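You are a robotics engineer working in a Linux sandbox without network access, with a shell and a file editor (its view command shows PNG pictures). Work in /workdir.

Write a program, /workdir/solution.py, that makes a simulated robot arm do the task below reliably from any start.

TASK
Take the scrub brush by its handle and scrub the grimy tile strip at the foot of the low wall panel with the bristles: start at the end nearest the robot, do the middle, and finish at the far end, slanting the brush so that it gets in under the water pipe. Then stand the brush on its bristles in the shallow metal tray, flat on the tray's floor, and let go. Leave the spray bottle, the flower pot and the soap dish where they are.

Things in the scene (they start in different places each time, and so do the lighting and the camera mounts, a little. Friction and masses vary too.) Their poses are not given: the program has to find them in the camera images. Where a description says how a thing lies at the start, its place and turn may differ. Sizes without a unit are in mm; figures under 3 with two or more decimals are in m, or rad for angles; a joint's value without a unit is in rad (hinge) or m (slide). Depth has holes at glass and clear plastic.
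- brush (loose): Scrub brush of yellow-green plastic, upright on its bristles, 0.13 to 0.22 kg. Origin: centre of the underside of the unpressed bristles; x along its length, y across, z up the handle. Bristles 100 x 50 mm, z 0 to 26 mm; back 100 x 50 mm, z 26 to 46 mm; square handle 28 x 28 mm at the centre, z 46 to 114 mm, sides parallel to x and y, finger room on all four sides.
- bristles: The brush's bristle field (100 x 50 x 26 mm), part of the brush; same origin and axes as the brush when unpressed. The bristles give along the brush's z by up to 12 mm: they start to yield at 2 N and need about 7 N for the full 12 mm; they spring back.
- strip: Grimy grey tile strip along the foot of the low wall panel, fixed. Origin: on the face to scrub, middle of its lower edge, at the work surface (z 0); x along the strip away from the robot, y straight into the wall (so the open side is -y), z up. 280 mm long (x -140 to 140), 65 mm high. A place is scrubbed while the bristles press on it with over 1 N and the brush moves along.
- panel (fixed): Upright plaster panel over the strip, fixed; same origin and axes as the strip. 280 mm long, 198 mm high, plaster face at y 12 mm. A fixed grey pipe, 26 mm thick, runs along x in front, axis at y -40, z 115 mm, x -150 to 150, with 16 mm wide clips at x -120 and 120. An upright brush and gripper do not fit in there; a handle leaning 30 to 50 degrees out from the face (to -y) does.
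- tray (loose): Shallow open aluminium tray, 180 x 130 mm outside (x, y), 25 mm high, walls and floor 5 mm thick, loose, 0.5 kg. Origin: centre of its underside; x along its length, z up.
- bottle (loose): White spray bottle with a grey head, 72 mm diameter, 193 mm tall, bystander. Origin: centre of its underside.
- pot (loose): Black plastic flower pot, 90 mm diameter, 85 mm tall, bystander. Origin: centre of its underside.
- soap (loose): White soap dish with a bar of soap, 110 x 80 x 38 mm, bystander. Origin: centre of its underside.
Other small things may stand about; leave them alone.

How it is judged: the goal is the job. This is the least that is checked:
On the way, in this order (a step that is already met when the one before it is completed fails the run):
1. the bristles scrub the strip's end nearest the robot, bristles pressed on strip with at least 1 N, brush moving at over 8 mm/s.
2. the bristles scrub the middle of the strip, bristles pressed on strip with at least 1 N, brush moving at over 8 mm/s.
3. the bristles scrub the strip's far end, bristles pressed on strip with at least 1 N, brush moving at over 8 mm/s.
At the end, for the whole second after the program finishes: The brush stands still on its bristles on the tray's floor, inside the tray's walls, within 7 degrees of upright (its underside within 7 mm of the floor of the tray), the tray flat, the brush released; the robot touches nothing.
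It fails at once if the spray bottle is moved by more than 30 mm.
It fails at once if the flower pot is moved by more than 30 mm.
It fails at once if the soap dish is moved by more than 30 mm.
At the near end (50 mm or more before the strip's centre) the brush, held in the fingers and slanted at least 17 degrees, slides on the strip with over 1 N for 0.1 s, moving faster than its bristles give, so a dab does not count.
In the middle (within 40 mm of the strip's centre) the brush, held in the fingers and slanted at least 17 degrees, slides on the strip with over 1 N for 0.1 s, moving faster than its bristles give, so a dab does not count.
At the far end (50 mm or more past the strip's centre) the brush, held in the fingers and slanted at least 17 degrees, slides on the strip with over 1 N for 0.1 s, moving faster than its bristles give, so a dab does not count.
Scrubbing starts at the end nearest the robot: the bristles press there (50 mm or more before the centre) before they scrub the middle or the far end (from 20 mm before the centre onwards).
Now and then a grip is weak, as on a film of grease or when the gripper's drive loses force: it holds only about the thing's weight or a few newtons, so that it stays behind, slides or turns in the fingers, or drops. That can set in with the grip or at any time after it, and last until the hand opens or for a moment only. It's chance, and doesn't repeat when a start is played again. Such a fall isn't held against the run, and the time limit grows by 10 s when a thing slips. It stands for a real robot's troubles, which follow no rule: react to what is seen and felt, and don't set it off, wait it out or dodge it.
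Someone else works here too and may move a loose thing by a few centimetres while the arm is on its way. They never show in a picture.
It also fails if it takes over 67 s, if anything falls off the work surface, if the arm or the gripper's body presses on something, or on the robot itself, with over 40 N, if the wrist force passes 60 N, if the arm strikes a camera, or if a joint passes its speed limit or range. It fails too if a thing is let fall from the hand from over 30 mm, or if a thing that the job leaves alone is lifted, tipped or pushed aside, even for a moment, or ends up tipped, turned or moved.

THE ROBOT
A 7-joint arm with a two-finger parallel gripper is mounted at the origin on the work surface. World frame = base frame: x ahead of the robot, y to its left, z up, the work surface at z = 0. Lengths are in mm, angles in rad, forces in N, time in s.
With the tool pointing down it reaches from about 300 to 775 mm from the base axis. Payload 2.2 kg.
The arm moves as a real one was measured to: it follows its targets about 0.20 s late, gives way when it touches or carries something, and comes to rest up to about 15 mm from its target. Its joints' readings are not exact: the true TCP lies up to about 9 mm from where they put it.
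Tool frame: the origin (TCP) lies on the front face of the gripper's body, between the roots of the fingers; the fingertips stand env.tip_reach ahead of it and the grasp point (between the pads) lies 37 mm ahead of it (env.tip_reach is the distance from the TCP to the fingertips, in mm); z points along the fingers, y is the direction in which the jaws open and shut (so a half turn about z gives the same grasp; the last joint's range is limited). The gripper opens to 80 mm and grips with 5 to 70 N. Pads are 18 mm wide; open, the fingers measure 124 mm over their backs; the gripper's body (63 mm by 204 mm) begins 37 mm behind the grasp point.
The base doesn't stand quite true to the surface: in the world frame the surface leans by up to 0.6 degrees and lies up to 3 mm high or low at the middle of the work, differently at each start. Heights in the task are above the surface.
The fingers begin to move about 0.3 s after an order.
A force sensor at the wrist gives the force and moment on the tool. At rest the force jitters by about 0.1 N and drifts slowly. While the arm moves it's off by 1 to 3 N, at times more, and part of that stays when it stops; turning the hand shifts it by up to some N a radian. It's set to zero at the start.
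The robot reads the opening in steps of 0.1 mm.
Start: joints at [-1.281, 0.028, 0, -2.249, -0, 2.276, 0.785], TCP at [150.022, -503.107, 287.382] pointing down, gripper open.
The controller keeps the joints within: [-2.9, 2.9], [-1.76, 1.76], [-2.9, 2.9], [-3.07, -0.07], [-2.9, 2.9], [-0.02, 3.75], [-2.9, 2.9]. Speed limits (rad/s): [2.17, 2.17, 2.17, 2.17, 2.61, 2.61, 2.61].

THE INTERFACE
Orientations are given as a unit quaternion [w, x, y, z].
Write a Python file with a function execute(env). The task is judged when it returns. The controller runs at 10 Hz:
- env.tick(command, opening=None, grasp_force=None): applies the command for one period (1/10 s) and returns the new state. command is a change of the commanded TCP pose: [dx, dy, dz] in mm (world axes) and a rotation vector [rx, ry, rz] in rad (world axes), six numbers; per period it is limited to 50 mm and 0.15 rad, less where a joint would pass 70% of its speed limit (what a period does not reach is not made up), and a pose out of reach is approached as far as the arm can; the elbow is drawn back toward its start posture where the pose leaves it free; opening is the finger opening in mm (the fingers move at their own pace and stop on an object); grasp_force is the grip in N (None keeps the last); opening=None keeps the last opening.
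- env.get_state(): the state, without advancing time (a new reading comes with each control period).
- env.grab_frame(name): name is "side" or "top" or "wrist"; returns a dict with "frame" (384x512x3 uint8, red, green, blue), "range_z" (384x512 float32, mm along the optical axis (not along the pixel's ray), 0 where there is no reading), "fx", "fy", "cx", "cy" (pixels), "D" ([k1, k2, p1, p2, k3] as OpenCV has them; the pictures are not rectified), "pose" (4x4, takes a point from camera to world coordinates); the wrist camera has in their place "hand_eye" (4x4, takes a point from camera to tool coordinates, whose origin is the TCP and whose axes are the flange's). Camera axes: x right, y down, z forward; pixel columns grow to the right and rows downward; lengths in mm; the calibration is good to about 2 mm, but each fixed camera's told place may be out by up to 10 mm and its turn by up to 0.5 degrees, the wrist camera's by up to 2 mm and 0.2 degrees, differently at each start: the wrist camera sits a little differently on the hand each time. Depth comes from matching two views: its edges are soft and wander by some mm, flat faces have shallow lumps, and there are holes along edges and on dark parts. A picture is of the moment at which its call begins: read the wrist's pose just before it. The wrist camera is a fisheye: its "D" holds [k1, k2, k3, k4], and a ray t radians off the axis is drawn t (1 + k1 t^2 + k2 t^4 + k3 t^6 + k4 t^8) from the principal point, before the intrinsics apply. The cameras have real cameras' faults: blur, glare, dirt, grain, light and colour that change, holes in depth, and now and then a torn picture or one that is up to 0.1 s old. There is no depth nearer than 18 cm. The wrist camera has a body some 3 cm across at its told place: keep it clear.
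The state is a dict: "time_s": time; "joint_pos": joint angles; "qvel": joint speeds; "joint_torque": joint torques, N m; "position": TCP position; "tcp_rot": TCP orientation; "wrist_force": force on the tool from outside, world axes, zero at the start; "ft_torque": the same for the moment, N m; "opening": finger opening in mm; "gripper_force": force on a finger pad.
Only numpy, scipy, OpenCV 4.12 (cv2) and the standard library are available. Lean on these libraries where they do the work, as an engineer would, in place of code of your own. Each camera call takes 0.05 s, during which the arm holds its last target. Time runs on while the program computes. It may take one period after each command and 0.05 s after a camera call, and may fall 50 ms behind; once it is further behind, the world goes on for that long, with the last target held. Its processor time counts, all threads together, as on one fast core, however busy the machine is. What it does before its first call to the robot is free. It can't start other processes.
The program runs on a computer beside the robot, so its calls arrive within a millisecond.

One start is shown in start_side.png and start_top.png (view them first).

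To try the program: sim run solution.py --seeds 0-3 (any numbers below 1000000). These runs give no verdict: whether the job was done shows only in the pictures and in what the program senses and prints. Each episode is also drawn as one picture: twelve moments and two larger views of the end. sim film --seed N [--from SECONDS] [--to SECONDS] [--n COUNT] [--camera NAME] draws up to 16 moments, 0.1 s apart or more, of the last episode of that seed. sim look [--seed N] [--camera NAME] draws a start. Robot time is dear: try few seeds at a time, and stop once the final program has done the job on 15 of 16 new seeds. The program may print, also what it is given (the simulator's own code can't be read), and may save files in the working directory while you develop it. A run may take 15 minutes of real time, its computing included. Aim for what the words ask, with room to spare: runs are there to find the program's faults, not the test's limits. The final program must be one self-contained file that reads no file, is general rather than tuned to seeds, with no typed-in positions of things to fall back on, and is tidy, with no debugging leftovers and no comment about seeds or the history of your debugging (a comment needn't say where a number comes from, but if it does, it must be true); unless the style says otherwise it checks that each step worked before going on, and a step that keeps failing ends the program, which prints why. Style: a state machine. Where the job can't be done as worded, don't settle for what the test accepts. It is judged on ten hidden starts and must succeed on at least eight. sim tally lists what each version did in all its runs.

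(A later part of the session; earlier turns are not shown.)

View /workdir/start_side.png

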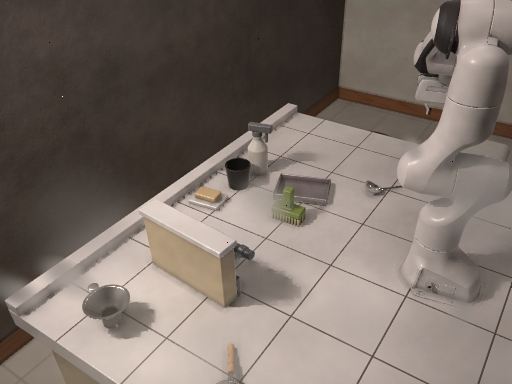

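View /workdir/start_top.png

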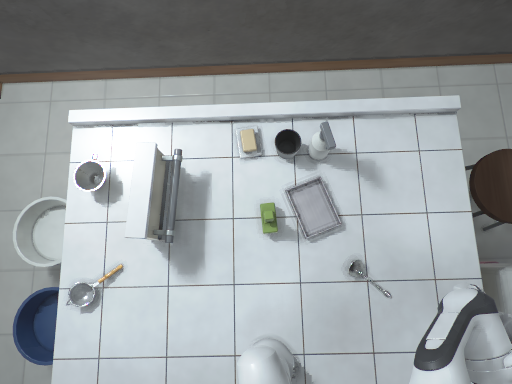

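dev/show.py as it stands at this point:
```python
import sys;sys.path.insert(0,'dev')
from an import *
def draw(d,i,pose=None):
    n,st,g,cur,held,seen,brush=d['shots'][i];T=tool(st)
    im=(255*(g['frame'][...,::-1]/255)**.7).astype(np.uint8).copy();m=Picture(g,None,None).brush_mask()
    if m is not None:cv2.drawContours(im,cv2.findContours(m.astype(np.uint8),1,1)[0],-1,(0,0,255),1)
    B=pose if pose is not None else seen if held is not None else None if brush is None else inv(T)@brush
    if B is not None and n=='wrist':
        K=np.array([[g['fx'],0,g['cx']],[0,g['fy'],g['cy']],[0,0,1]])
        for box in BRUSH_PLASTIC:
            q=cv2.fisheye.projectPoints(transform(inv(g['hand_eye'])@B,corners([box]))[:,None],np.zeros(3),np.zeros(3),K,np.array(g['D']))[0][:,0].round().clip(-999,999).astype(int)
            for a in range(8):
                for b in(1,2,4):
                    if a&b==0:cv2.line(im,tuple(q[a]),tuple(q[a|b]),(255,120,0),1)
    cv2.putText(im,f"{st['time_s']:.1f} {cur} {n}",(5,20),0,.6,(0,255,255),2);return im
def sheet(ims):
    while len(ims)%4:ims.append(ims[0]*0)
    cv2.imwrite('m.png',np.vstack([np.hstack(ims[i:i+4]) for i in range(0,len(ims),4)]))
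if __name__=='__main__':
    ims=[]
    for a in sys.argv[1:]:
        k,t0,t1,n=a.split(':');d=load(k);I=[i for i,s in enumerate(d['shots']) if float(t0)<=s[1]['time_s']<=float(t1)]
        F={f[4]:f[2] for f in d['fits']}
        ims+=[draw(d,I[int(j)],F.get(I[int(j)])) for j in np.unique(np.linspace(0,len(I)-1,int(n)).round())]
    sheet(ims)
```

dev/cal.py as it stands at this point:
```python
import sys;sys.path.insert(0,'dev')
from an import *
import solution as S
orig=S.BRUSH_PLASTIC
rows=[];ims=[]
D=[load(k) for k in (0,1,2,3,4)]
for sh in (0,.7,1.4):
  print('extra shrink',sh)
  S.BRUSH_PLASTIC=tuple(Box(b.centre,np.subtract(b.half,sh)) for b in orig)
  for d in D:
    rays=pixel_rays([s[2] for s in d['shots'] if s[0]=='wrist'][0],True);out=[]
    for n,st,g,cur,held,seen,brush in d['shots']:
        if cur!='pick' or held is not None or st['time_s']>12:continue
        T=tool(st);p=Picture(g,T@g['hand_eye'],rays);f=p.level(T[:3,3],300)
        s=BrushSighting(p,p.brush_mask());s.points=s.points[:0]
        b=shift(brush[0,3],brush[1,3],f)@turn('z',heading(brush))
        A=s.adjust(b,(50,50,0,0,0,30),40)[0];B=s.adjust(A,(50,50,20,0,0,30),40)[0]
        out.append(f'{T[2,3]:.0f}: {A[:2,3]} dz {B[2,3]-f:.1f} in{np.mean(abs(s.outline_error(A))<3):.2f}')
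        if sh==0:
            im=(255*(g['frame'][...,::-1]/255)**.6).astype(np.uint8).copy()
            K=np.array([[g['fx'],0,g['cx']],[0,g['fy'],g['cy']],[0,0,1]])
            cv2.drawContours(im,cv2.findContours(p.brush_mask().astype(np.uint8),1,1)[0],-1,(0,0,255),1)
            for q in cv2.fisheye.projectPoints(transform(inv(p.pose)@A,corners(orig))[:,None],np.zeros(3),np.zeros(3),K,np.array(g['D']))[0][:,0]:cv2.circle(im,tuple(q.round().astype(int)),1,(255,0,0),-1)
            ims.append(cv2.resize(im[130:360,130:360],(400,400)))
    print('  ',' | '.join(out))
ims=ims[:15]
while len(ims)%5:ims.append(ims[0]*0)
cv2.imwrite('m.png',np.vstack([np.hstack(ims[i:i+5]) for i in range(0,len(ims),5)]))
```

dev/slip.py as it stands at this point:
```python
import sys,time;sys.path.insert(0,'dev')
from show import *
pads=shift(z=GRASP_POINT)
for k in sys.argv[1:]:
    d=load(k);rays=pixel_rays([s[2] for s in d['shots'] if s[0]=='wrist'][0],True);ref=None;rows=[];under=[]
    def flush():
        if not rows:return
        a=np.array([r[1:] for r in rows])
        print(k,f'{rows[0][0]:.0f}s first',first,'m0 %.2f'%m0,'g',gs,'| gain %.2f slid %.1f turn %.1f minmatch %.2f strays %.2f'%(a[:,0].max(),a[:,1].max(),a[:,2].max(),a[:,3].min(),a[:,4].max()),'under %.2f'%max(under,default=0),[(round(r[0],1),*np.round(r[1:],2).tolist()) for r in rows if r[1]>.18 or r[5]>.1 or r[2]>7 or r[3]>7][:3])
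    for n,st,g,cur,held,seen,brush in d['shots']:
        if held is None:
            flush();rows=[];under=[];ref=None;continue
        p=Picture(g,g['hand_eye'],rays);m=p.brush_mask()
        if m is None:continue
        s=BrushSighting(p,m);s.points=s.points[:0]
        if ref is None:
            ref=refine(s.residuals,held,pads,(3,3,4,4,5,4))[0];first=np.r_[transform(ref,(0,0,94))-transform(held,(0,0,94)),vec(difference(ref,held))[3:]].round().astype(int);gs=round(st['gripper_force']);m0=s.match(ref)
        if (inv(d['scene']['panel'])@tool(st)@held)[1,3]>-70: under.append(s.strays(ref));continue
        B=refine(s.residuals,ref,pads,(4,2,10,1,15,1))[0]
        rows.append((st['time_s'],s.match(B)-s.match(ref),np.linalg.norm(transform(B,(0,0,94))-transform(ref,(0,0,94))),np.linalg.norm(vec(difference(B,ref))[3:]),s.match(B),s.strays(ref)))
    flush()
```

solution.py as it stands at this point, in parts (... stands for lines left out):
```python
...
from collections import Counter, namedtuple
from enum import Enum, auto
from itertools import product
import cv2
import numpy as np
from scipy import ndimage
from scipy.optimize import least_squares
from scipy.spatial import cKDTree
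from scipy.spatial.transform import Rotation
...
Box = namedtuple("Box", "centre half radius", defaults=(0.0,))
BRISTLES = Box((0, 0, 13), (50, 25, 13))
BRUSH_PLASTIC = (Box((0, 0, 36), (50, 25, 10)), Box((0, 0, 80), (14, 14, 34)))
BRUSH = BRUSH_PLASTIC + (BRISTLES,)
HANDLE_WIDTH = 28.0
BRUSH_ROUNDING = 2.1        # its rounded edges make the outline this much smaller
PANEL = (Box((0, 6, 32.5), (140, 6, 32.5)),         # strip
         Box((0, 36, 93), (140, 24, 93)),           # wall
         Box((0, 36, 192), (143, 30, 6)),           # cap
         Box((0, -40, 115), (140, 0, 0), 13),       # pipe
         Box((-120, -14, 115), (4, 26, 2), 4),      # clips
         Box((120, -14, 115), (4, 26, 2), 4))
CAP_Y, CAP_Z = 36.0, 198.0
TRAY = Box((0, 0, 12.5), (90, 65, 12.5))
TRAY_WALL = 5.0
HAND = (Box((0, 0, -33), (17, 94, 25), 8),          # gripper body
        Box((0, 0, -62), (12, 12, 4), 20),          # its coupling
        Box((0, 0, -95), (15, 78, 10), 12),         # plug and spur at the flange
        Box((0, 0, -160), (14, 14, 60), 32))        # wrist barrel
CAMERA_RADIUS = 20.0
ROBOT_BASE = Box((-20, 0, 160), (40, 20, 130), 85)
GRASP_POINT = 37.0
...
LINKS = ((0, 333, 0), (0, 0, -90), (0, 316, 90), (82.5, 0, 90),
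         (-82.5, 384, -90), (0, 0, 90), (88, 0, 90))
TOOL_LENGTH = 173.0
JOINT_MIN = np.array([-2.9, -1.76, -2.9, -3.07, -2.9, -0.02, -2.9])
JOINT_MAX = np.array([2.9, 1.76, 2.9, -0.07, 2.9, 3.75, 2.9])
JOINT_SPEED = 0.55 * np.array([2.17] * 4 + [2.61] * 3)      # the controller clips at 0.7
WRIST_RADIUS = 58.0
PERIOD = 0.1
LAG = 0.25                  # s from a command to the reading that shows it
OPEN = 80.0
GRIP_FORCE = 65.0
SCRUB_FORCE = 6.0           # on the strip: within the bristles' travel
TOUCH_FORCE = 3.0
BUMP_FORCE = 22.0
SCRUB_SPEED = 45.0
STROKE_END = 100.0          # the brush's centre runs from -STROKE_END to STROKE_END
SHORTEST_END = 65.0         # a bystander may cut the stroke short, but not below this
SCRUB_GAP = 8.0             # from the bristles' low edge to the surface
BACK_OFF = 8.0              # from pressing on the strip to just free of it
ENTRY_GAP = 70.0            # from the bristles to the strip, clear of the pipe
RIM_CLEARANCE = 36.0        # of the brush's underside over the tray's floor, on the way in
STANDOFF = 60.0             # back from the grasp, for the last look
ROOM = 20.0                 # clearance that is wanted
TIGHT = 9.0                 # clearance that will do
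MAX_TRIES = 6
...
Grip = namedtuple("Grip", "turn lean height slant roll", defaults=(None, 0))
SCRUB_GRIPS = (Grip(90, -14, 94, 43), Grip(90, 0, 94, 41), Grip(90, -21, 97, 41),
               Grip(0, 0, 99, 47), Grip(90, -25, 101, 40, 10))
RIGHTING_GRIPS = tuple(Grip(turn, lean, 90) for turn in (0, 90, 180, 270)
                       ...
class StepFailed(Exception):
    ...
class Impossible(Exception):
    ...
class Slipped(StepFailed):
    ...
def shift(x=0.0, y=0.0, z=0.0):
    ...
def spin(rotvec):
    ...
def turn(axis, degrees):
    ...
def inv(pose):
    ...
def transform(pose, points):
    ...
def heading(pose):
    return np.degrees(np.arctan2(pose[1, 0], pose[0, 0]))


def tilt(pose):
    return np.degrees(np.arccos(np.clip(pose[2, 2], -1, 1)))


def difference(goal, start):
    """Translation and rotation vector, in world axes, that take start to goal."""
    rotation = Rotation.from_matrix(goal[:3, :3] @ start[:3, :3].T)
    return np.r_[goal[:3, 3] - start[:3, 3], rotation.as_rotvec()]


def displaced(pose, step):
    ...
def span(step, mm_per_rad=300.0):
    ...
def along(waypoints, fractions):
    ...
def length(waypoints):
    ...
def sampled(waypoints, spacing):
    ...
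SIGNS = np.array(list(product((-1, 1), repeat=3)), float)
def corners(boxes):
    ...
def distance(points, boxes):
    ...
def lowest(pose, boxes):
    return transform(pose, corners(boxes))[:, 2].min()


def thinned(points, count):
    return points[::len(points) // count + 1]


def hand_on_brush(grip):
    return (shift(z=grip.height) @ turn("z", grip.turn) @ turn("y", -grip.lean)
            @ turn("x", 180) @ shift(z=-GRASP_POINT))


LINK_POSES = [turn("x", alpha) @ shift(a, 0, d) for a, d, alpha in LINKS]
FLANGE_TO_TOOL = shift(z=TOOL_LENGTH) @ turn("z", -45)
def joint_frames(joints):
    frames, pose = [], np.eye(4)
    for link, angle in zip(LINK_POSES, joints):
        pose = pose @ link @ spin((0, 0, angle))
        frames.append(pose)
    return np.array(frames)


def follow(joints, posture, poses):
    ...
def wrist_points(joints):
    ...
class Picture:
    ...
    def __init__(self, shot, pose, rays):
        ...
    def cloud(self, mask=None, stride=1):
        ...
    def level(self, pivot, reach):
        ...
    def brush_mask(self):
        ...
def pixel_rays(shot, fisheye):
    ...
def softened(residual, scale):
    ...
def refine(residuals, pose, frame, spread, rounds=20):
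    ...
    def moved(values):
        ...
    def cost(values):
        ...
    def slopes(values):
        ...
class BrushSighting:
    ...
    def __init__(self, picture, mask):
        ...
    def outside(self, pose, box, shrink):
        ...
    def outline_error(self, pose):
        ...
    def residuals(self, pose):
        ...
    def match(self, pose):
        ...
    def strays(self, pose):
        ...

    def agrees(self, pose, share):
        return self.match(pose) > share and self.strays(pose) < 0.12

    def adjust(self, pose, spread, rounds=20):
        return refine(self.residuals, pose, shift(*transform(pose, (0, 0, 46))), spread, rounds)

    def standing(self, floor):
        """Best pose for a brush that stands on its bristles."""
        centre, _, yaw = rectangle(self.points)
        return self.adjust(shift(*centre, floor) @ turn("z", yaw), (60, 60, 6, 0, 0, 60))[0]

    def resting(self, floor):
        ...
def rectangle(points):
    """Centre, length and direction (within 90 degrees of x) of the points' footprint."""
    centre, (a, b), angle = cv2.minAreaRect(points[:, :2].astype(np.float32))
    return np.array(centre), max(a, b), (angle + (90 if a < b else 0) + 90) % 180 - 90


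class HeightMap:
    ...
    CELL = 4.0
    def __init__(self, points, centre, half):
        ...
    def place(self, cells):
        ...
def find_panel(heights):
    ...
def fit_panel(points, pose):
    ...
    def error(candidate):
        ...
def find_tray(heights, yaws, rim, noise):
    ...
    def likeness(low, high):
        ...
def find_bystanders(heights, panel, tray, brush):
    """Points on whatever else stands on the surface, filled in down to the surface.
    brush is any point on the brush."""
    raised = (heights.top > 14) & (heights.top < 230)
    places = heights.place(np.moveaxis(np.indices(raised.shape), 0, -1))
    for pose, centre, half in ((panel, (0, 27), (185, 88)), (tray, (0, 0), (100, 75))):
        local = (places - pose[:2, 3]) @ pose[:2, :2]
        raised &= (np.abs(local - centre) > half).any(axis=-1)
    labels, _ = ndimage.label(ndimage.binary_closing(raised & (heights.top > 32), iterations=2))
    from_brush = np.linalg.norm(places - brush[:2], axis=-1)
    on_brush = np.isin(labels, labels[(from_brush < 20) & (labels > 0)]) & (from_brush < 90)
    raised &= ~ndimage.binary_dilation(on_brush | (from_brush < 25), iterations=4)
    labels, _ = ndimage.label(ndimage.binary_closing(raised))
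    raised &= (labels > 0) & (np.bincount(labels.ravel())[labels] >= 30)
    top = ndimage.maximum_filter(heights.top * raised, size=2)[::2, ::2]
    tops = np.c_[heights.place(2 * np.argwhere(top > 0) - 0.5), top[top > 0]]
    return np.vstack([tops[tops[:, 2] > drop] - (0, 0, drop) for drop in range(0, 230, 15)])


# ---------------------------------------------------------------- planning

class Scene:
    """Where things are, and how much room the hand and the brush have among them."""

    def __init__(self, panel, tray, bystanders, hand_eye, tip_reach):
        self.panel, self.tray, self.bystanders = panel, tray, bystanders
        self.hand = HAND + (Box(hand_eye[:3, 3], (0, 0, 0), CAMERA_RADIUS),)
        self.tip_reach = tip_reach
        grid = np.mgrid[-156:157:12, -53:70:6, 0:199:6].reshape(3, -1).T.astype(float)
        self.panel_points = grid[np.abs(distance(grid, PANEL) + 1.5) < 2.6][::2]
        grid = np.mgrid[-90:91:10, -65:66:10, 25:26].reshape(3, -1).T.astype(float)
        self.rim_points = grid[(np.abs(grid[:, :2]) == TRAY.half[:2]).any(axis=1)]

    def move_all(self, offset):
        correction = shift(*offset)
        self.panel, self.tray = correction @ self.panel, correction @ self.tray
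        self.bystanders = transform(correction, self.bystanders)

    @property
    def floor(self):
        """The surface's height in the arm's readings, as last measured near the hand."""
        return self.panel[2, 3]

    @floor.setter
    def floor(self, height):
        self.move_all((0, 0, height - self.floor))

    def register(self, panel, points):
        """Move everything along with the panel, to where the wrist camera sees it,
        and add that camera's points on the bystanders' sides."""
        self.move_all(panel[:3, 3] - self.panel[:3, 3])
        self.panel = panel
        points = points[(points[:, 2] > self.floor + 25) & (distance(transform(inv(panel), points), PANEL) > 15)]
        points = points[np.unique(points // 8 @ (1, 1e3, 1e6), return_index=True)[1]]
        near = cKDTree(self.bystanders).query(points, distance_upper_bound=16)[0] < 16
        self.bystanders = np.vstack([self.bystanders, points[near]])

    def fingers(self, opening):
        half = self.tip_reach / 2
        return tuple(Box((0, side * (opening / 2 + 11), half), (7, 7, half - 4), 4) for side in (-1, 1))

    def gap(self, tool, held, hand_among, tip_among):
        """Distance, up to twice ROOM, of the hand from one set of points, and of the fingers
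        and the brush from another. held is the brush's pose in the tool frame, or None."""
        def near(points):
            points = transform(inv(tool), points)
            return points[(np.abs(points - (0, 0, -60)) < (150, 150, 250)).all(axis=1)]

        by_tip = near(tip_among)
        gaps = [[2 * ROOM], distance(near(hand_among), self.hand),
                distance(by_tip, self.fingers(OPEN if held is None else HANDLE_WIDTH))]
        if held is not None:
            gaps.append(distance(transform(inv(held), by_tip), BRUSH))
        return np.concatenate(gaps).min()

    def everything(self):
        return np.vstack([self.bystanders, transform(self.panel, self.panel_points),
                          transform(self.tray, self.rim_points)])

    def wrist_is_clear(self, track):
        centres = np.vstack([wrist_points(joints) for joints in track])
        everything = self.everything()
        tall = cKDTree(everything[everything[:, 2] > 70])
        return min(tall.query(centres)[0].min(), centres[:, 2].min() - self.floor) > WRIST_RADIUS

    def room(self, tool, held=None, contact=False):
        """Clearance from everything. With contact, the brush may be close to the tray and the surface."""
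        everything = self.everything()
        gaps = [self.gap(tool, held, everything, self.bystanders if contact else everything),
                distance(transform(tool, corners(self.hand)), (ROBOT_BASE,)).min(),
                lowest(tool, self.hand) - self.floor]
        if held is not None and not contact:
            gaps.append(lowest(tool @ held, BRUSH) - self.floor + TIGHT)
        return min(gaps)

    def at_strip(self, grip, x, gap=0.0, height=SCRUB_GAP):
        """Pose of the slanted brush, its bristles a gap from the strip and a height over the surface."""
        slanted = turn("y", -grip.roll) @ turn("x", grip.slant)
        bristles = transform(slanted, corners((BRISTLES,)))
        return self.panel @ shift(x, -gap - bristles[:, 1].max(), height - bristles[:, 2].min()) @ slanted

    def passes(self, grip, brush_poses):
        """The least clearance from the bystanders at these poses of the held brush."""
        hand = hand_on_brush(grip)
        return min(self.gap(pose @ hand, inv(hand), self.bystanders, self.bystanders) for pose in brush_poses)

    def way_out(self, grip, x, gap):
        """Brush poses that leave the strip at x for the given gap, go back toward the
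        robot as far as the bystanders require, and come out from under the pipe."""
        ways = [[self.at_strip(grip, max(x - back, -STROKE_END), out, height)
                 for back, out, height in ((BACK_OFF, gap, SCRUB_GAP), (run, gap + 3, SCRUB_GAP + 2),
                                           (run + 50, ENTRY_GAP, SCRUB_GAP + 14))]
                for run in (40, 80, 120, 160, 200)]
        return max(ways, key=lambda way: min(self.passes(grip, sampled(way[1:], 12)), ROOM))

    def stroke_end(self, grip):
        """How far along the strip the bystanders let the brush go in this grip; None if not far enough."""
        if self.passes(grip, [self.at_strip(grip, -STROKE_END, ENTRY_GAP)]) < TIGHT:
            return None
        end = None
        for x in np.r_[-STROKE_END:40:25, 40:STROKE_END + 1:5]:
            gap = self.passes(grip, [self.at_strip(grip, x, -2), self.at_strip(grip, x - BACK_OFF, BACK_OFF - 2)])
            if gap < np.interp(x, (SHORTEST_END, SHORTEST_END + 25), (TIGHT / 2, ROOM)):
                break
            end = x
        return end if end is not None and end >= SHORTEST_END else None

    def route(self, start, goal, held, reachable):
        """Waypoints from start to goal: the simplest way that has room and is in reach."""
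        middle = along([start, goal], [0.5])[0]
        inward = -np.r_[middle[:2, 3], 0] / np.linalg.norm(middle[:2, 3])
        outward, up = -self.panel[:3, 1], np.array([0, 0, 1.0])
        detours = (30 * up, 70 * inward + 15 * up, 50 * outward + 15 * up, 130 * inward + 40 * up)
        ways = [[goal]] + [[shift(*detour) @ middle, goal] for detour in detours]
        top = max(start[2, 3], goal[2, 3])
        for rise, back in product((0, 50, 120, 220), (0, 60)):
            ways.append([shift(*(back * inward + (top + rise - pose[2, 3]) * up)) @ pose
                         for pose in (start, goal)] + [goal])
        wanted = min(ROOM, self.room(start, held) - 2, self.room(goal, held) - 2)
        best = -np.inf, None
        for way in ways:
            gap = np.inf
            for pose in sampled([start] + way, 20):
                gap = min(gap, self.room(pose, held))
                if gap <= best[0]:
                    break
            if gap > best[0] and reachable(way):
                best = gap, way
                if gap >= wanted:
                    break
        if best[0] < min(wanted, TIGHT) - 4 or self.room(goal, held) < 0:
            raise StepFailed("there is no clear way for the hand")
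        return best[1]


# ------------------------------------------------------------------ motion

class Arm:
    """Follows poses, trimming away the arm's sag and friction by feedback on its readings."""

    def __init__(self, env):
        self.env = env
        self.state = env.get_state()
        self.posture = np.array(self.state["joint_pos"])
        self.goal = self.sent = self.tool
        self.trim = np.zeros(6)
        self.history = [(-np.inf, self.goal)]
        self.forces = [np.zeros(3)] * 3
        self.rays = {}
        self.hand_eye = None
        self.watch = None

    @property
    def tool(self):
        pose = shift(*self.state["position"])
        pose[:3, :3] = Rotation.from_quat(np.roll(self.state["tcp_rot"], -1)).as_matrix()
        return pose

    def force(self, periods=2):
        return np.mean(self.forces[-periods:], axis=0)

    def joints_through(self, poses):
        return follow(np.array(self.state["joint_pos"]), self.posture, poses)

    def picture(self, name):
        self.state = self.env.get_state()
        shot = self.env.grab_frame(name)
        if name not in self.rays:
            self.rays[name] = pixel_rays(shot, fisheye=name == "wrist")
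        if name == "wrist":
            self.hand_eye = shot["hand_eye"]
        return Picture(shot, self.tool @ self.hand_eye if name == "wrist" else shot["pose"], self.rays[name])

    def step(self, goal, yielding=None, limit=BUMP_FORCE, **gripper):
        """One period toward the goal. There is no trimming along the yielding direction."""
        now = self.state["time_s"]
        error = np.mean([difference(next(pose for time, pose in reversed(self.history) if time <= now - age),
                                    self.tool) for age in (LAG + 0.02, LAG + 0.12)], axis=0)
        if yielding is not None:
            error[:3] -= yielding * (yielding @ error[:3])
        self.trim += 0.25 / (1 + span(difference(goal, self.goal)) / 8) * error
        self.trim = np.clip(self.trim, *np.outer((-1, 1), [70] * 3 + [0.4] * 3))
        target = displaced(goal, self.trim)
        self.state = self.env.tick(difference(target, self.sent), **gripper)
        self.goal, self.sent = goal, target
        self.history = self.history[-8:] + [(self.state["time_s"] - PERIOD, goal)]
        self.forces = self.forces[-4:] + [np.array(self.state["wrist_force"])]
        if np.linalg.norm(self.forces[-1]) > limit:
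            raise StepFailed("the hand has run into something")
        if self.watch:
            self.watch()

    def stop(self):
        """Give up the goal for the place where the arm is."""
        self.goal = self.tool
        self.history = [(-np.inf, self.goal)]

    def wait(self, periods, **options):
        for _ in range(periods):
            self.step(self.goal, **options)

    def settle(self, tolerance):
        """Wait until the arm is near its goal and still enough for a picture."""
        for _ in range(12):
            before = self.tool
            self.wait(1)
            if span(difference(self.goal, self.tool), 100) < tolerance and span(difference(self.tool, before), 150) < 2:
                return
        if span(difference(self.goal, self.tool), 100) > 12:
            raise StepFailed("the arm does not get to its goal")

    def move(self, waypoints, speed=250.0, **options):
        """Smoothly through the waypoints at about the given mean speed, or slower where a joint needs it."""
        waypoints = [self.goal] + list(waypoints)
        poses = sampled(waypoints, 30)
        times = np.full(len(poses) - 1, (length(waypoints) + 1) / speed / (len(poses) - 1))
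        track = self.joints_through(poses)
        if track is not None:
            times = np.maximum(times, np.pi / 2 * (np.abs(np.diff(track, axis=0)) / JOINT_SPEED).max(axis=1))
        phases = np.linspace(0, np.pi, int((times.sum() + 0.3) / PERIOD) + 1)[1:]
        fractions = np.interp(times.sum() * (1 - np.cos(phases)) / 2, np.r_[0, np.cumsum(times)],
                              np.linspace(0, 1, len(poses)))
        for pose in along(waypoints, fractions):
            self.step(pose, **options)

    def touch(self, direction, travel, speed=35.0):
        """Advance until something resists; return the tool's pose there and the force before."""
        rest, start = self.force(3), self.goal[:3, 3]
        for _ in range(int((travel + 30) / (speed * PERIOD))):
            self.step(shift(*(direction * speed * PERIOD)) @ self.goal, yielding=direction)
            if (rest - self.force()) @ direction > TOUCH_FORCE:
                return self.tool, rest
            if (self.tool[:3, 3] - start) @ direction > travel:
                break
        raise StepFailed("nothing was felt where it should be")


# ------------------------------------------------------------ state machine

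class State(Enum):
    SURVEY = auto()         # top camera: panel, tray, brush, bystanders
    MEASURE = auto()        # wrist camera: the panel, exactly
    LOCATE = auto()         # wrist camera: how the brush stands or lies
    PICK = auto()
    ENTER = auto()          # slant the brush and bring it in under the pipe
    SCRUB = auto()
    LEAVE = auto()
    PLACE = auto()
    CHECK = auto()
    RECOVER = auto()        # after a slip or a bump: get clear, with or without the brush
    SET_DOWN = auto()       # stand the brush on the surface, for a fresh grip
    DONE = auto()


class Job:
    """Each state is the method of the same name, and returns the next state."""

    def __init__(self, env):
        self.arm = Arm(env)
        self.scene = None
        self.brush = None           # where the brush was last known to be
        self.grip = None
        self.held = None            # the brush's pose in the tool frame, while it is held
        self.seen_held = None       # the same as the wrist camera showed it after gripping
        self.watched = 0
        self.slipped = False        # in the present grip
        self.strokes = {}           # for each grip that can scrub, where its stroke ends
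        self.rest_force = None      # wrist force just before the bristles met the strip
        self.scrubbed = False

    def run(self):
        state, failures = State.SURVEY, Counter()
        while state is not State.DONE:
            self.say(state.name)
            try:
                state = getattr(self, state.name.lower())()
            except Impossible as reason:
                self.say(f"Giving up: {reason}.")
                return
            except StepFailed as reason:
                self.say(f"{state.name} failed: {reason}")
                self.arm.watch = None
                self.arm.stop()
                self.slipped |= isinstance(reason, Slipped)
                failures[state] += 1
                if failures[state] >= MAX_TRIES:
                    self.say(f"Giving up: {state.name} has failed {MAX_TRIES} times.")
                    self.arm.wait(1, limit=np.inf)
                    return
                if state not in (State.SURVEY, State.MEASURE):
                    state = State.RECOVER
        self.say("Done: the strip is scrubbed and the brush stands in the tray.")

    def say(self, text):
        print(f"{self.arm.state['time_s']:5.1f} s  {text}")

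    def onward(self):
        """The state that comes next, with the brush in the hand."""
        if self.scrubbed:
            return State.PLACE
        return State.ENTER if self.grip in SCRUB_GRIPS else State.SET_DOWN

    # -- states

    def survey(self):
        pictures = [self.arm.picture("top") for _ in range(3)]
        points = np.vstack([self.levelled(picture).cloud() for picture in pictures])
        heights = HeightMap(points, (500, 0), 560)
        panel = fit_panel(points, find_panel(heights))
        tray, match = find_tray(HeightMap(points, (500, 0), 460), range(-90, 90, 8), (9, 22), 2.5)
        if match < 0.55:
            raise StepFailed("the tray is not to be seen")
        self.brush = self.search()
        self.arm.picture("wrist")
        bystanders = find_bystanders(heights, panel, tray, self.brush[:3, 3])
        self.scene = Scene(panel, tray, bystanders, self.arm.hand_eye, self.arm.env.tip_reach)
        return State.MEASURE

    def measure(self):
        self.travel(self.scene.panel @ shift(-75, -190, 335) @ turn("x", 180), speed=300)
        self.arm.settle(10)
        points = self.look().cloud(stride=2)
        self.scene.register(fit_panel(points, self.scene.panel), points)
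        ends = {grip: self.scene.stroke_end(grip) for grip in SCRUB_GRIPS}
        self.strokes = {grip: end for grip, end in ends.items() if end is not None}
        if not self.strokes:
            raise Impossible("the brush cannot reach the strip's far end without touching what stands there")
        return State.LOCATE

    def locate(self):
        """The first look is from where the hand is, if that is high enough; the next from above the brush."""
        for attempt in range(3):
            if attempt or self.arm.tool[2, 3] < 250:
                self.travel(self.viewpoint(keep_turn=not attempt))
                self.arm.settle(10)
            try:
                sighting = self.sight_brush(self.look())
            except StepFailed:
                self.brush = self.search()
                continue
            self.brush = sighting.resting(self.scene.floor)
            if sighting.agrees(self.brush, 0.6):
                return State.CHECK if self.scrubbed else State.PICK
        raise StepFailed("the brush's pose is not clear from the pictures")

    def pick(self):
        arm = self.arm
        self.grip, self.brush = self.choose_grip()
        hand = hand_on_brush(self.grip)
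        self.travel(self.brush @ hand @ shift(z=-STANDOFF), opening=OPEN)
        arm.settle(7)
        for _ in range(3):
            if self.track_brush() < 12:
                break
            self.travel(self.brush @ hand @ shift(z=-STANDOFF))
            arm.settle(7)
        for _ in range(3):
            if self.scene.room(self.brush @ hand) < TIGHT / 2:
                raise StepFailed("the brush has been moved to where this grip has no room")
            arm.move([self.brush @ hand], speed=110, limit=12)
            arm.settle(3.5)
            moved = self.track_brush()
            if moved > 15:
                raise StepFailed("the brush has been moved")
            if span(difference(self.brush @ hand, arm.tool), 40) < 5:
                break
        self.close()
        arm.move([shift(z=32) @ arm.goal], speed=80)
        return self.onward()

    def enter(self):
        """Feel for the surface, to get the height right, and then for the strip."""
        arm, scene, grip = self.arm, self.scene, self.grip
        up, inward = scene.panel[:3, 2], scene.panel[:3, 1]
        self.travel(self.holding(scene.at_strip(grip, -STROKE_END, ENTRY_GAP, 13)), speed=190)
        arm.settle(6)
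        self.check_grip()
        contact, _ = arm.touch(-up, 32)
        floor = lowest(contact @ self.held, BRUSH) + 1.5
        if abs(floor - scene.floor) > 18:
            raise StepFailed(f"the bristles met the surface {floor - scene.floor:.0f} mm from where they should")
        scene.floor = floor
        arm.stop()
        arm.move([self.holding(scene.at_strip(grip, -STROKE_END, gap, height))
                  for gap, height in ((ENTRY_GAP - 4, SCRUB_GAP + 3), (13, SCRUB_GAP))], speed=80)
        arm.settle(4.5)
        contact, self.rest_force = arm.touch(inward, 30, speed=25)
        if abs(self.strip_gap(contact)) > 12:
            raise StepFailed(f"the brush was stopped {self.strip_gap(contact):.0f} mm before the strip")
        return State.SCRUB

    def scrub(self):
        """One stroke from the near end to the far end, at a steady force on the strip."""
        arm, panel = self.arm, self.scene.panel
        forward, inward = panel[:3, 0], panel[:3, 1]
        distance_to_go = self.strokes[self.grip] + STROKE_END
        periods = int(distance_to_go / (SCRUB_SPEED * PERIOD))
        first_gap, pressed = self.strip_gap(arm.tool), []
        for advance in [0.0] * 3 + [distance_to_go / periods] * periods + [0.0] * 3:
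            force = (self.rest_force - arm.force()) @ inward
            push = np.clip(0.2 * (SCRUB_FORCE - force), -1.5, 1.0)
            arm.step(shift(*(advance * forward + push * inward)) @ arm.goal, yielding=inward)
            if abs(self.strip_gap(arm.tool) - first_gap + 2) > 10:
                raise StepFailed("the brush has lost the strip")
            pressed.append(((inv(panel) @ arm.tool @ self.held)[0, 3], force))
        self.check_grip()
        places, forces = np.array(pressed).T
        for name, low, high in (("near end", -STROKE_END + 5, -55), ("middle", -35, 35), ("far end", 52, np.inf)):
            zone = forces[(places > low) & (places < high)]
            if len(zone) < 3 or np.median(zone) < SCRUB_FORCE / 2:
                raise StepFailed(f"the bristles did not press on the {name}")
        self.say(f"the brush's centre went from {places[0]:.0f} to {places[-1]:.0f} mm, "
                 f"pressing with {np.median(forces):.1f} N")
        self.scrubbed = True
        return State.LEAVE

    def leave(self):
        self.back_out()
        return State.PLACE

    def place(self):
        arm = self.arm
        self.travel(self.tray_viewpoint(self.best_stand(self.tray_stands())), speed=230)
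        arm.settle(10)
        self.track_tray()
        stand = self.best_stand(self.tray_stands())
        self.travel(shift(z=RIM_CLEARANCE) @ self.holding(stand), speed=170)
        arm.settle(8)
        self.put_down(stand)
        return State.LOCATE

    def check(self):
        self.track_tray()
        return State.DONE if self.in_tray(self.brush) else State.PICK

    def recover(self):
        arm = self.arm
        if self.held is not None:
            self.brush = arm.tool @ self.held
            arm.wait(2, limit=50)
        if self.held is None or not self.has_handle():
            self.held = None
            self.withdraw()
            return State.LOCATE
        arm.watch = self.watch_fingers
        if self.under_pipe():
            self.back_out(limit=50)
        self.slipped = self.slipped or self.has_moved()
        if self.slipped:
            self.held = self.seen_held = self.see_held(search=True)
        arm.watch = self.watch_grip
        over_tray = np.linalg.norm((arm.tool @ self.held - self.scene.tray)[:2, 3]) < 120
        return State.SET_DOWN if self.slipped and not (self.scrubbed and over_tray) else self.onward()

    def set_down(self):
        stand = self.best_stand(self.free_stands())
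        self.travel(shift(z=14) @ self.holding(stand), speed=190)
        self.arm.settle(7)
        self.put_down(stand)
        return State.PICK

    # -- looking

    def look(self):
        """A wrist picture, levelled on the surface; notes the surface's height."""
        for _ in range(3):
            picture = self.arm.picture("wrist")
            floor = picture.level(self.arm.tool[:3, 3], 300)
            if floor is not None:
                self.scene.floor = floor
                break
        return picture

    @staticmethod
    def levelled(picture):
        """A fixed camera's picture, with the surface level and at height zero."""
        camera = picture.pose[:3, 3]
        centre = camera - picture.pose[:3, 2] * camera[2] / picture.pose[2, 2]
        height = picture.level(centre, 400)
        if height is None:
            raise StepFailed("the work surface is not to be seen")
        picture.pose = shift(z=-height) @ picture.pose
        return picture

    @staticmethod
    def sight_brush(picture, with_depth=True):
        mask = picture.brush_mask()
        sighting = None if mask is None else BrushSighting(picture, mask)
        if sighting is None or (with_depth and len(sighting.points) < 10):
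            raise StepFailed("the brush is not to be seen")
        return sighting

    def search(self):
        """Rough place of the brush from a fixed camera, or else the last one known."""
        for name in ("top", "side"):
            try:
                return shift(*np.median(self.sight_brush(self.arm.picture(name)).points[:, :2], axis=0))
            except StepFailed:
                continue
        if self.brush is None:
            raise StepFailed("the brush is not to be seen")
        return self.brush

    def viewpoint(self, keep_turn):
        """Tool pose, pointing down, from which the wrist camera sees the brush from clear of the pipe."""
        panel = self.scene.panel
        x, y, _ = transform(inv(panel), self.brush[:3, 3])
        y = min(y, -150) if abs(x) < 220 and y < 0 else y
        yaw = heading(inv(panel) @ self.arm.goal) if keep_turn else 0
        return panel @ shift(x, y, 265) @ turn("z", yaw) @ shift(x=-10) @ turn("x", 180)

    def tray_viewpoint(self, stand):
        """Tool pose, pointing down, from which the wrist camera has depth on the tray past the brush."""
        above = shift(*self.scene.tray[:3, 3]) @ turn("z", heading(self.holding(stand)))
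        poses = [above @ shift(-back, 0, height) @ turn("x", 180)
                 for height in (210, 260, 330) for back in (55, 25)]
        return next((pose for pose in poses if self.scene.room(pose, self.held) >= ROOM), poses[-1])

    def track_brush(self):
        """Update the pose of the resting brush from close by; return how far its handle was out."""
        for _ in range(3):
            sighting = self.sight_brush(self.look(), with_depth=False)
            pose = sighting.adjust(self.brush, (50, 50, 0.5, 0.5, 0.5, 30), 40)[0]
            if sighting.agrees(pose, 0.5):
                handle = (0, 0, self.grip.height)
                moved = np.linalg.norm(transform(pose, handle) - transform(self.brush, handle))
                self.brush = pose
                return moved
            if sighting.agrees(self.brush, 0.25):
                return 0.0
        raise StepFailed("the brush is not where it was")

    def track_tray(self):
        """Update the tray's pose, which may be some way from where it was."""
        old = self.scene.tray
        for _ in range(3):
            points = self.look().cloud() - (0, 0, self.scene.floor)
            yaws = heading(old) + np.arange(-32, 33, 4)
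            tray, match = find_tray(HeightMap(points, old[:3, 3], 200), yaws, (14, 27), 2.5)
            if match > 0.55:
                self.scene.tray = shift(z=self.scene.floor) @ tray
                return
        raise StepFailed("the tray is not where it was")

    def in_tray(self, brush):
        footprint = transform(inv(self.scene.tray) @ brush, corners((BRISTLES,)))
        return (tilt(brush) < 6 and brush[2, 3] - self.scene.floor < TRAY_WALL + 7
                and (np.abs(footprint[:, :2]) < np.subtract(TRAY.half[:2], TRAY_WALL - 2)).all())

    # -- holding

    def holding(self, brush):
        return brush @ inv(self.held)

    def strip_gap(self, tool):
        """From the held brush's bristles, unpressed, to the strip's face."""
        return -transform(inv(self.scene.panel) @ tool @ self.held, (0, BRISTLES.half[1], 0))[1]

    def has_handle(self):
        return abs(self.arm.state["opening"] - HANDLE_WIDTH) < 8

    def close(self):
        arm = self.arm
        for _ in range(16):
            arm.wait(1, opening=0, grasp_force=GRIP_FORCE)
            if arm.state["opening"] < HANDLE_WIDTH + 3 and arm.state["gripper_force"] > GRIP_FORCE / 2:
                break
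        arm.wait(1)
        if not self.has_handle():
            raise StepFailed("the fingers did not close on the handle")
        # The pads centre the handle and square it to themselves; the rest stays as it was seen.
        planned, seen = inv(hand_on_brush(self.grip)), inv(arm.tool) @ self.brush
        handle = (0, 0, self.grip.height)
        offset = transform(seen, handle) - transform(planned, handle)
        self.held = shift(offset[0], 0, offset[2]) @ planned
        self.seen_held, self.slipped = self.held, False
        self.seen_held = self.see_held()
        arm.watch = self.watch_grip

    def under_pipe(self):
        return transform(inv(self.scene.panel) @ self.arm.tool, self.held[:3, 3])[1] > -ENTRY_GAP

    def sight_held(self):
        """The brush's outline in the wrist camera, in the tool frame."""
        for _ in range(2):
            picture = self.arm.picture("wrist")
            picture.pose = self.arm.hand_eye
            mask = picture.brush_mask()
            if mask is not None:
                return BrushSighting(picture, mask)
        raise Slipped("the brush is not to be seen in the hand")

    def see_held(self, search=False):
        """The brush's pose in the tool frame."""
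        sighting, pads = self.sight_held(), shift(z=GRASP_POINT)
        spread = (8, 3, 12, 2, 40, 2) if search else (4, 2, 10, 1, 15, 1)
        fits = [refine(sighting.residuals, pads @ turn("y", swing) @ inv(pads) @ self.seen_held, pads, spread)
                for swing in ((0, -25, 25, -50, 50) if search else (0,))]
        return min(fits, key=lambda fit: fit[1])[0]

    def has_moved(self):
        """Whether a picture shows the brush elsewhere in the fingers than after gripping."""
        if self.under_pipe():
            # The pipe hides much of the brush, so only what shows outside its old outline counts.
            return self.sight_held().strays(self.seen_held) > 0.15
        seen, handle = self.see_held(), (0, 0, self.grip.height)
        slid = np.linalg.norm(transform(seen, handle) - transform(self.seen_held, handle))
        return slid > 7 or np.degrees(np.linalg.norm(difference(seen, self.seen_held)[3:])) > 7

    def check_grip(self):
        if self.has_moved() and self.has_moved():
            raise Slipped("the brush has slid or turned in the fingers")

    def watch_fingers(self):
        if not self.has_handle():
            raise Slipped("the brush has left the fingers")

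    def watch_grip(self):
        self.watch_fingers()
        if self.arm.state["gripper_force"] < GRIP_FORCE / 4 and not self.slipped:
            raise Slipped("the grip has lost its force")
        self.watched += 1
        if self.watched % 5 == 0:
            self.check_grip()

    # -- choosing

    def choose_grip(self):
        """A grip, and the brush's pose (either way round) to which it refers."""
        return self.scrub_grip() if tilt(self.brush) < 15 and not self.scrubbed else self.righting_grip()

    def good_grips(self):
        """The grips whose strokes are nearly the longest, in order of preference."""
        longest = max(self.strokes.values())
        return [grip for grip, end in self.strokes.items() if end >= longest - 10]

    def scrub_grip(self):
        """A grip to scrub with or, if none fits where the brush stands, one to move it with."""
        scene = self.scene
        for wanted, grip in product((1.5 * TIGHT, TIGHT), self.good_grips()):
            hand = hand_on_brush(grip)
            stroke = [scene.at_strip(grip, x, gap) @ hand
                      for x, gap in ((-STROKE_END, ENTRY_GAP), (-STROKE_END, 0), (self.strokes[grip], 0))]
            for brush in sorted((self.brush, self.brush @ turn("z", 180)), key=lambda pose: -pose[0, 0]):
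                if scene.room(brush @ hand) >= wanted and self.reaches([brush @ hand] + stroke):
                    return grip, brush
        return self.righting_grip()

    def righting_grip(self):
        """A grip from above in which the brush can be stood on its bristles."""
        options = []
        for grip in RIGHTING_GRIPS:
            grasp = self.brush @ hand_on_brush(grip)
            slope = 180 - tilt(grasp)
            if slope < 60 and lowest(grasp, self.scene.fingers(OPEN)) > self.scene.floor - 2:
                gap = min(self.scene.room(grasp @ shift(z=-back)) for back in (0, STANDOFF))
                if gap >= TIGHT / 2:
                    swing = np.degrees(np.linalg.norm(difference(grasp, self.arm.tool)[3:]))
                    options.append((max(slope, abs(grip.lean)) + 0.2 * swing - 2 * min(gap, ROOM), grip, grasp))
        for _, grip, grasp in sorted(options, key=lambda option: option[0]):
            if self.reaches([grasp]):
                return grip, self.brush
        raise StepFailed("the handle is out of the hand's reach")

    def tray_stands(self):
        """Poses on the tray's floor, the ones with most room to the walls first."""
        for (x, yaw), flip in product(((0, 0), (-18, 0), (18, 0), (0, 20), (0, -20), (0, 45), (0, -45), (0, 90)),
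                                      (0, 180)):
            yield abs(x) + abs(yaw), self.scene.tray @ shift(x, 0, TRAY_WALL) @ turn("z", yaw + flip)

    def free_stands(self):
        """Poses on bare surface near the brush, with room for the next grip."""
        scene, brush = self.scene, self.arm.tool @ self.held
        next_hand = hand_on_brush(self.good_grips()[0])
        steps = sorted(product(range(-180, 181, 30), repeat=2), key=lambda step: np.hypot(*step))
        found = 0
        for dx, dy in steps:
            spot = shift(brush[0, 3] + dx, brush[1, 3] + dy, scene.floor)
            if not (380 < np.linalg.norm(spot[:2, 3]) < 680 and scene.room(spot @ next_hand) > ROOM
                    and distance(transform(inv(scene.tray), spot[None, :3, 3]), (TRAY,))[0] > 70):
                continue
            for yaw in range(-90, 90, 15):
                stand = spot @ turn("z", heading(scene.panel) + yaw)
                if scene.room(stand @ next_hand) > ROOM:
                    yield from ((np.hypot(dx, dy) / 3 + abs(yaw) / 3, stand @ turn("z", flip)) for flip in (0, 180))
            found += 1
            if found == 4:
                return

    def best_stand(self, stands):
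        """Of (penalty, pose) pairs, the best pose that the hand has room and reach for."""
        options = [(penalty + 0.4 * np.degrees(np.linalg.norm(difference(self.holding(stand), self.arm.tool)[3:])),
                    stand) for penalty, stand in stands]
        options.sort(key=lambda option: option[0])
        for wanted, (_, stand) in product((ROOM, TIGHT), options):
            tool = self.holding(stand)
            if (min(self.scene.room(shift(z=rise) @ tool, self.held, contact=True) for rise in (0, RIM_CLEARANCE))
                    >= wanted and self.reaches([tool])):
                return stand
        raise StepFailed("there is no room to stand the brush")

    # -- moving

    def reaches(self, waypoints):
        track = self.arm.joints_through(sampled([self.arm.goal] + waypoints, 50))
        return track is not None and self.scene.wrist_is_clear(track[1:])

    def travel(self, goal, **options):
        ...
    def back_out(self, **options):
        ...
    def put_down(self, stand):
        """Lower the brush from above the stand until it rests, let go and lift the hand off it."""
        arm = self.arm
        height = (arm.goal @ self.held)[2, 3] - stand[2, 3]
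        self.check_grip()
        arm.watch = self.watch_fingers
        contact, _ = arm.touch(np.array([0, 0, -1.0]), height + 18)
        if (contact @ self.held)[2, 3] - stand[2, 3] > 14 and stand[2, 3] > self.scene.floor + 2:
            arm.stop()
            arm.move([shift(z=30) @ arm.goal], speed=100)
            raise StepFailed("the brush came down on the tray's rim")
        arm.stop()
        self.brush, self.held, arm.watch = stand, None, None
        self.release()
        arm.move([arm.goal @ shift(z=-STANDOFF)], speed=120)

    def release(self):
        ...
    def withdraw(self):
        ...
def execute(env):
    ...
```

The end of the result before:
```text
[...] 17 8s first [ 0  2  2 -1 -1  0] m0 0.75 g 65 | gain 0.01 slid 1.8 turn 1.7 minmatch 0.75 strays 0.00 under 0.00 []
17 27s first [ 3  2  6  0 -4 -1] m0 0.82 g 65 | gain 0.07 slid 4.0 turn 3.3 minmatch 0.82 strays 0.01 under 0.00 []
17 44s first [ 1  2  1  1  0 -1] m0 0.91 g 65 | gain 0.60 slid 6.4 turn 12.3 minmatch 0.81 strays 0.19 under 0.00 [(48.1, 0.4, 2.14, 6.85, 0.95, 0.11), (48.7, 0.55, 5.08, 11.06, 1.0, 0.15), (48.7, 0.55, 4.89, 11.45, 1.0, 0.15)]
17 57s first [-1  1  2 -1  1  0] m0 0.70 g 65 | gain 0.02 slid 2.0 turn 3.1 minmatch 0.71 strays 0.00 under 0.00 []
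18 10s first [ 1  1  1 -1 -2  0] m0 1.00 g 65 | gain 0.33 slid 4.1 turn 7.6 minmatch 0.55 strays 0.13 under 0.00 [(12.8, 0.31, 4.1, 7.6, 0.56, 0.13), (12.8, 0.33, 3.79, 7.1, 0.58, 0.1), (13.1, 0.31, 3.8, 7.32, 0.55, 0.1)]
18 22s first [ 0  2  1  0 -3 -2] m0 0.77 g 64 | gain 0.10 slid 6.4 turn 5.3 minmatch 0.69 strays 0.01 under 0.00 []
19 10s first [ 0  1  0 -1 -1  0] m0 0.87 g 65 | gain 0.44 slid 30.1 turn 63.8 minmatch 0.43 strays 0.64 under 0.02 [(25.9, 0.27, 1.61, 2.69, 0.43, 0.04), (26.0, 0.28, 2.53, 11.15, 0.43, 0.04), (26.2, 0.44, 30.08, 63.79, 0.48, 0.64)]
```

```bash
cd /workdir && export OMP_NUM_THREADS=1 OPENBLAS_NUM_THREADS=1 && cp solution.py dev/v7.py && cat > /tmp/e.py <<'E'
exec(open('dev/ed.py').read())
between('    def see_held(self, search=False):','    def check_grip(self):','''    def find_held(self):
        """The brush's pose in the tool frame after a slip; the old one if no picture makes it clear."""
        for _ in range(3):
            sighting = self.sight_held()
            fits = [sighting.in_fingers(PADS @ turn("y", swing) @ inv(PADS) @ self.seen_held, (8, 3, 12, 2, 40, 2))
                    for swing in (0, -25, 25, -50, 50)]
            pose = min(fits, key=lambda fit: fit[1])[0]
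            if sighting.agrees(pose, 0.5):
                return pose
        return self.held

    def has_moved(self):
        """Whether a picture shows the brush elsewhere in the fingers than after gripping."""
        sighting, before = self.sight_held(), self.seen_held
        if sighting.strays(before) > 0.15:
            return True
        if self.under_pipe():       # the pipe hides too much of the brush for a fit
            return False
        seen, handle = sighting.in_fingers(before, (4, 2, 10, 1, 15, 1))[0], (0, 0, self.grip.height)
        slid = np.linalg.norm(transform(seen, handle) - transform(before, handle))
        return (slid > 7 or angle(seen, before) > 7) and sighting.match(seen) > sighting.match(before) + 0.25

''')
rep('''        self.seen_held, self.slipped = self.held, False
        self.seen_held = self.see_held()
''','''        self.slipped = False
        self.seen_held = self.sight_held().in_fingers(self.held, (3, 3, 4, 4, 5, 4))[0]
''')
rep('self.see_held(search=True)','self.find_held()')
rep('''    def standing(self, floor):''','''    def in_fingers(self, pose, spread):
        """Fit in the tool frame, where the brush slides and turns about the pads."""
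        return refine(self.residuals, pose, PADS, spread)

    def standing(self, floor):''')
rep('''def hand_on_brush(grip):''','''PADS = shift(z=GRASP_POINT)


def hand_on_brush(grip):''')
rep('''@ turn("x", 180) @ shift(z=-GRASP_POINT))''','''@ turn("x", 180) @ inv(PADS))''')
rep('''def difference(goal, start):''','''def angle(a, b):
    """Degrees between two poses."""
    return np.degrees(np.arccos(np.clip((np.sum(a[:3, :3] * b[:3, :3]) - 1) / 2, -1, 1)))


def difference(goal, start):''')
rep('''    for link, angle in zip(LINK_POSES, joints):
        pose = pose @ link @ spin((0, 0, angle))''','''    for link, joint in zip(LINK_POSES, joints):
        pose = pose @ link @ spin((0, 0, joint))''')
rep('''    centre, (a, b), angle = cv2.minAreaRect(points[:, :2].astype(np.float32))
    return np.array(centre), max(a, b), (angle + (90''','''    centre, (a, b), yaw = cv2.minAreaRect(points[:, :2].astype(np.float32))
    return np.array(centre), max(a, b), (yaw + (90''')
rep('''                    swing = np.degrees(np.linalg.norm(difference(grasp, self.arm.tool)[3:]))
''','''                    swing = angle(grasp, self.arm.tool)
''')
between('    def free_stands(self):','    # -- moving','''    def free_stands(self, next_hand):
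        """Poses on bare surface near the brush; those that are quick to grip again are the best."""
        scene, brush = self.scene, self.arm.tool @ self.held
        regrip = min(angle(inv(self.held), turn("z", flip) @ next_hand) for flip in (0, 180))
        turns = [(0.4 * regrip + 0.3 * abs((yaw + 90) % 180 - 90), turn("z", heading(scene.panel) + yaw))
                 for yaw in range(0, 360, 30)]
        for dx, dy in product(range(-240, 241, 40), repeat=2):
            spot = shift(brush[0, 3] + dx, brush[1, 3] + dy, scene.floor)
            if (380 < np.linalg.norm(spot[:2, 3]) < 680 and scene.is_bare(spot[:3, 3])):
                yield from ((np.hypot(dx, dy) / 4 + penalty, spot @ yaw) for penalty, yaw in turns)

    def best_stand(self, stands, next_hand=None):
        """Of (penalty, pose) pairs, the best pose that the hand has room and reach for,
        and room to grip the brush again as next_hand."""
        room = self.scene.room
        options = sorted(stands, key=lambda option: option[0] + 0.4 * angle(self.holding(option[1]), self.arm.tool))
        for wanted, (_, stand) in product((ROOM, TIGHT), options[:300]):
            tool = self.holding(stand)
            if (all(room(shift(z=rise) @ tool, self.held, contact=True) >= wanted for rise in (0, RIM_CLEARANCE))
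                    and (next_hand is None or all(room(stand @ turn("z", flip) @ next_hand) >= wanted
                                                  for flip in (0, 180)))
                    and self.reaches([tool])):
                return stand
        raise StepFailed("there is no room to stand the brush")

''')
rep('''        regrip = min(angle(inv(self.held), turn("z", flip) @ next_hand) for flip in (0, 180))
        turns = [(0.4 * regrip + 0.3 * abs''','''        turns = [(0.3 * abs''')
rep('''    def free_stands(self, next_hand):
        """Poses on bare surface near the brush; those that are quick to grip again are the best."""''','''    def free_stands(self):
        """Poses on bare surface; the best are near the brush and along the strip."""''')
rep('''            if (380 < np.linalg.norm(spot[:2, 3]) < 680 and scene.is_bare(spot[:3, 3])):''','''            if 380 < np.linalg.norm(spot[:2, 3]) < 680 and scene.is_bare(spot):''')
rep('''        stand = self.best_stand(self.free_stands())''','''        stand = self.best_stand(self.free_stands(), hand_on_brush(self.good_grips()[0]))''')
rep('''    def wrist_is_clear(self, track):''','''    def is_bare(self, spot):
        """Whether the brush can stand at this spot, turned any way, clear of everything."""
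        place = spot[None, :3, 3]
        return (distance(transform(inv(self.tray), place), (TRAY,))[0] > 75
                and distance(transform(inv(self.panel), place), PANEL)[0] > 90
                and np.linalg.norm(self.bystanders[:, :2] - place[:, :2], axis=1).min() > 80)

    def wrist_is_clear(self, track):''')
between('''            pose = sighting.adjust(self.brush, (50, 50, 0.5''','''            if sighting.agrees(self.brush, 0.25):''','''            for dx, dy in ((0, 0), (25, 0), (-25, 0), (0, 25), (0, -25)):
                pose = sighting.adjust(shift(dx, dy) @ self.brush, (50, 50, 0.5, 0.5, 0.5, 30), 40)[0]
                if sighting.agrees(pose, 0.5):
                    handle = (0, 0, self.grip.height)
                    moved = np.linalg.norm(transform(pose, handle) - transform(self.brush, handle))
                    self.brush = pose
                    return moved
''')
rep('''        self.brush, self.held, arm.watch = stand, None, None
''','''        self.brush = shift(*(contact @ self.held - stand)[:2, 3]) @ stand
        self.held = arm.watch = None
''')
rep('''    def check(self):
        self.track_tray()
        return''','''    def check(self):
        if self.near_tray(self.brush):
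            self.track_tray()
        return''')
rep('''        over_tray = np.linalg.norm((arm.tool @ self.held - self.scene.tray)[:2, 3]) < 120
        return State.SET_DOWN if self.slipped and not (self.scrubbed and over_tray) else self.onward()''','''        nearly_done = self.scrubbed and self.near_tray(arm.tool @ self.held)
        return State.SET_DOWN if self.slipped and not nearly_done else self.onward()''')
rep('''    def in_tray(self, brush):''','''    def near_tray(self, brush):
        return np.linalg.norm((brush - self.scene.tray)[:2, 3]) < 130

    def in_tray(self, brush):''')
rep('''        detours = (30 * up, 70 * inward + 15 * up, 50 * outward + 15 * up, 130 * inward + 40 * up)''','''        detours = (30 * up, 70 * inward + 15 * up, 50 * outward + 15 * up, 70 * up, 60 * outward + 60 * up,
                   130 * inward + 40 * up)''')
save()
E
python /tmp/e.py && sed -i '/sh=j.see_held/,/j.see_held=see/d' dev/wrap.py && python -c "import solution" && cat dev/an.py | head -30
cat > dev/trk.py <<'E'
import sys,time;sys.path.insert(0,'dev')
from show import *
rng=np.random.default_rng(0)
for k in sys.argv[1:]:
    d=load(k);rays=pixel_rays([s[2] for s in d['shots'] if s[0]=='wrist'][0],True)
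    S=[s for s in d['shots'] if s[3]=='pick' and s[4] is None and s[0]=='wrist']
    if len(S)<2: continue
    n,st,g,cur,held,seen,brush=S[0]
    p=Picture(g,tool(st)@g['hand_eye'],rays);p.level(tool(st)[:3,3],300);s=BrushSighting(p,p.brush_mask())
    true=s.adjust(S[1][6],(50,50,.5,.5,.5,30),40)[0];out=[];t0=time.process_time()
    for r in(15,30,45):
        ok=0;bad=0
        for i in range(8):
            a=i*np.pi/4;prior=shift(r*np.cos(a),r*np.sin(a))@true@turn('z',rng.uniform(-20,20))
            for dx,dy in((0,0),(25,0),(-25,0),(0,25),(0,-25)):
                pose=s.adjust(shift(dx,dy)@prior,(50,50,.5,.5,.5,30),40)[0]
                if s.agrees(pose,.5):
                    e=np.linalg.norm((pose-true)[:3,3]);good=e<5 and angle(pose,true)<5;ok+=good;bad+=not good;break
        out.append((int(ok),bad))
    print(k,'match %.2f'%s.match(true),out,'%.0f ms'%((time.process_time()-t0)/24*1e3))
E
python dev/trk.py 7 8 10 11 12 13 14 15 16 17 18 19
```

```text
import sys,pickle;sys.path.insert(0,'.')
from solution import *
np.set_printoptions(precision=1,suppress=True,linewidth=190)
def load(k):
    d=pickle.load(open(f'data/r{k}.pkl','rb'))
    for s in d['shots']:
        g=s[2];g['frame']=cv2.imdecode(g['frame'],1)
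        g['range_z']=np.zeros((384,512),np.float32) if g['range_z'] is None else cv2.imdecode(g['range_z'],-1).astype(np.float32)/4
    return d
def tool(st):
    T=shift(*st['position']);T[:3,:3]=Rotation.from_quat(np.roll(st['tcp_rot'],-1)).as_matrix();return T
def vec(v):return np.r_[v[:3],np.degrees(v[3:])]
if __name__=='__main__':
    d=load(sys.argv[1]);a,b=float(sys.argv[2]),float(sys.argv[3]);step=int(sys.argv[4]) if len(sys.argv)>4 else 1
    P=inv(d['scene']['panel'])
    for cur,st,goal,trim,held in d['log'][::step]:
        if a<=st['time_s']<=b:
            T=tool(st);print(f"{st['time_s']:.2f} {cur[:5]:5}",goal[:3,3].round(),'e',vec(difference(T,goal)),'tr',trim[:3].round(),'F',st['wrist_force'],f"o{st['opening']:.1f} g{st['gripper_force']:.0f}",'' if held is None else (P@T@held)[:3,3].round())
    for t,cur,r,held,i in d['fits']:
        if a<=t<=b:print(f'fit {t:.1f} {cur}',transform(r,(0,0,94))-transform(held,(0,0,94)),vec(difference(r,held))[3:])
7 match 0.93 [(8, 0), (8, 0), (8, 0)] 47 ms
8 match 0.98 [(8, 0), (8, 0), (8, 0)] 45 ms
10 match 0.88 [(8, 0), (8, 0), (8, 0)] 51 ms
11 match 1.00 [(8, 0), (8, 0), (8, 0)] 51 ms
12 match 1.00 [(8, 0), (8, 0), (8, 0)] 53 ms
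13 match 0.99 [(8, 0), (8, 0), (8, 0)] 46 ms
14 match 0.82 [(8, 0), (8, 0), (8, 0)] 58 ms
15 match 1.00 [(8, 0), (8, 0), (8, 0)] 41 ms
16 match 1.00 [(8, 0), (8, 0), (8, 0)] 50 ms
17 match 1.00 [(8, 0), (8, 0), (8, 0)] 46 ms
18 match 1.00 [(8, 0), (8, 0), (8, 0)] 61 ms
19 match 0.92 [(8, 0), (8, 0), (8, 0)] 52 ms
```

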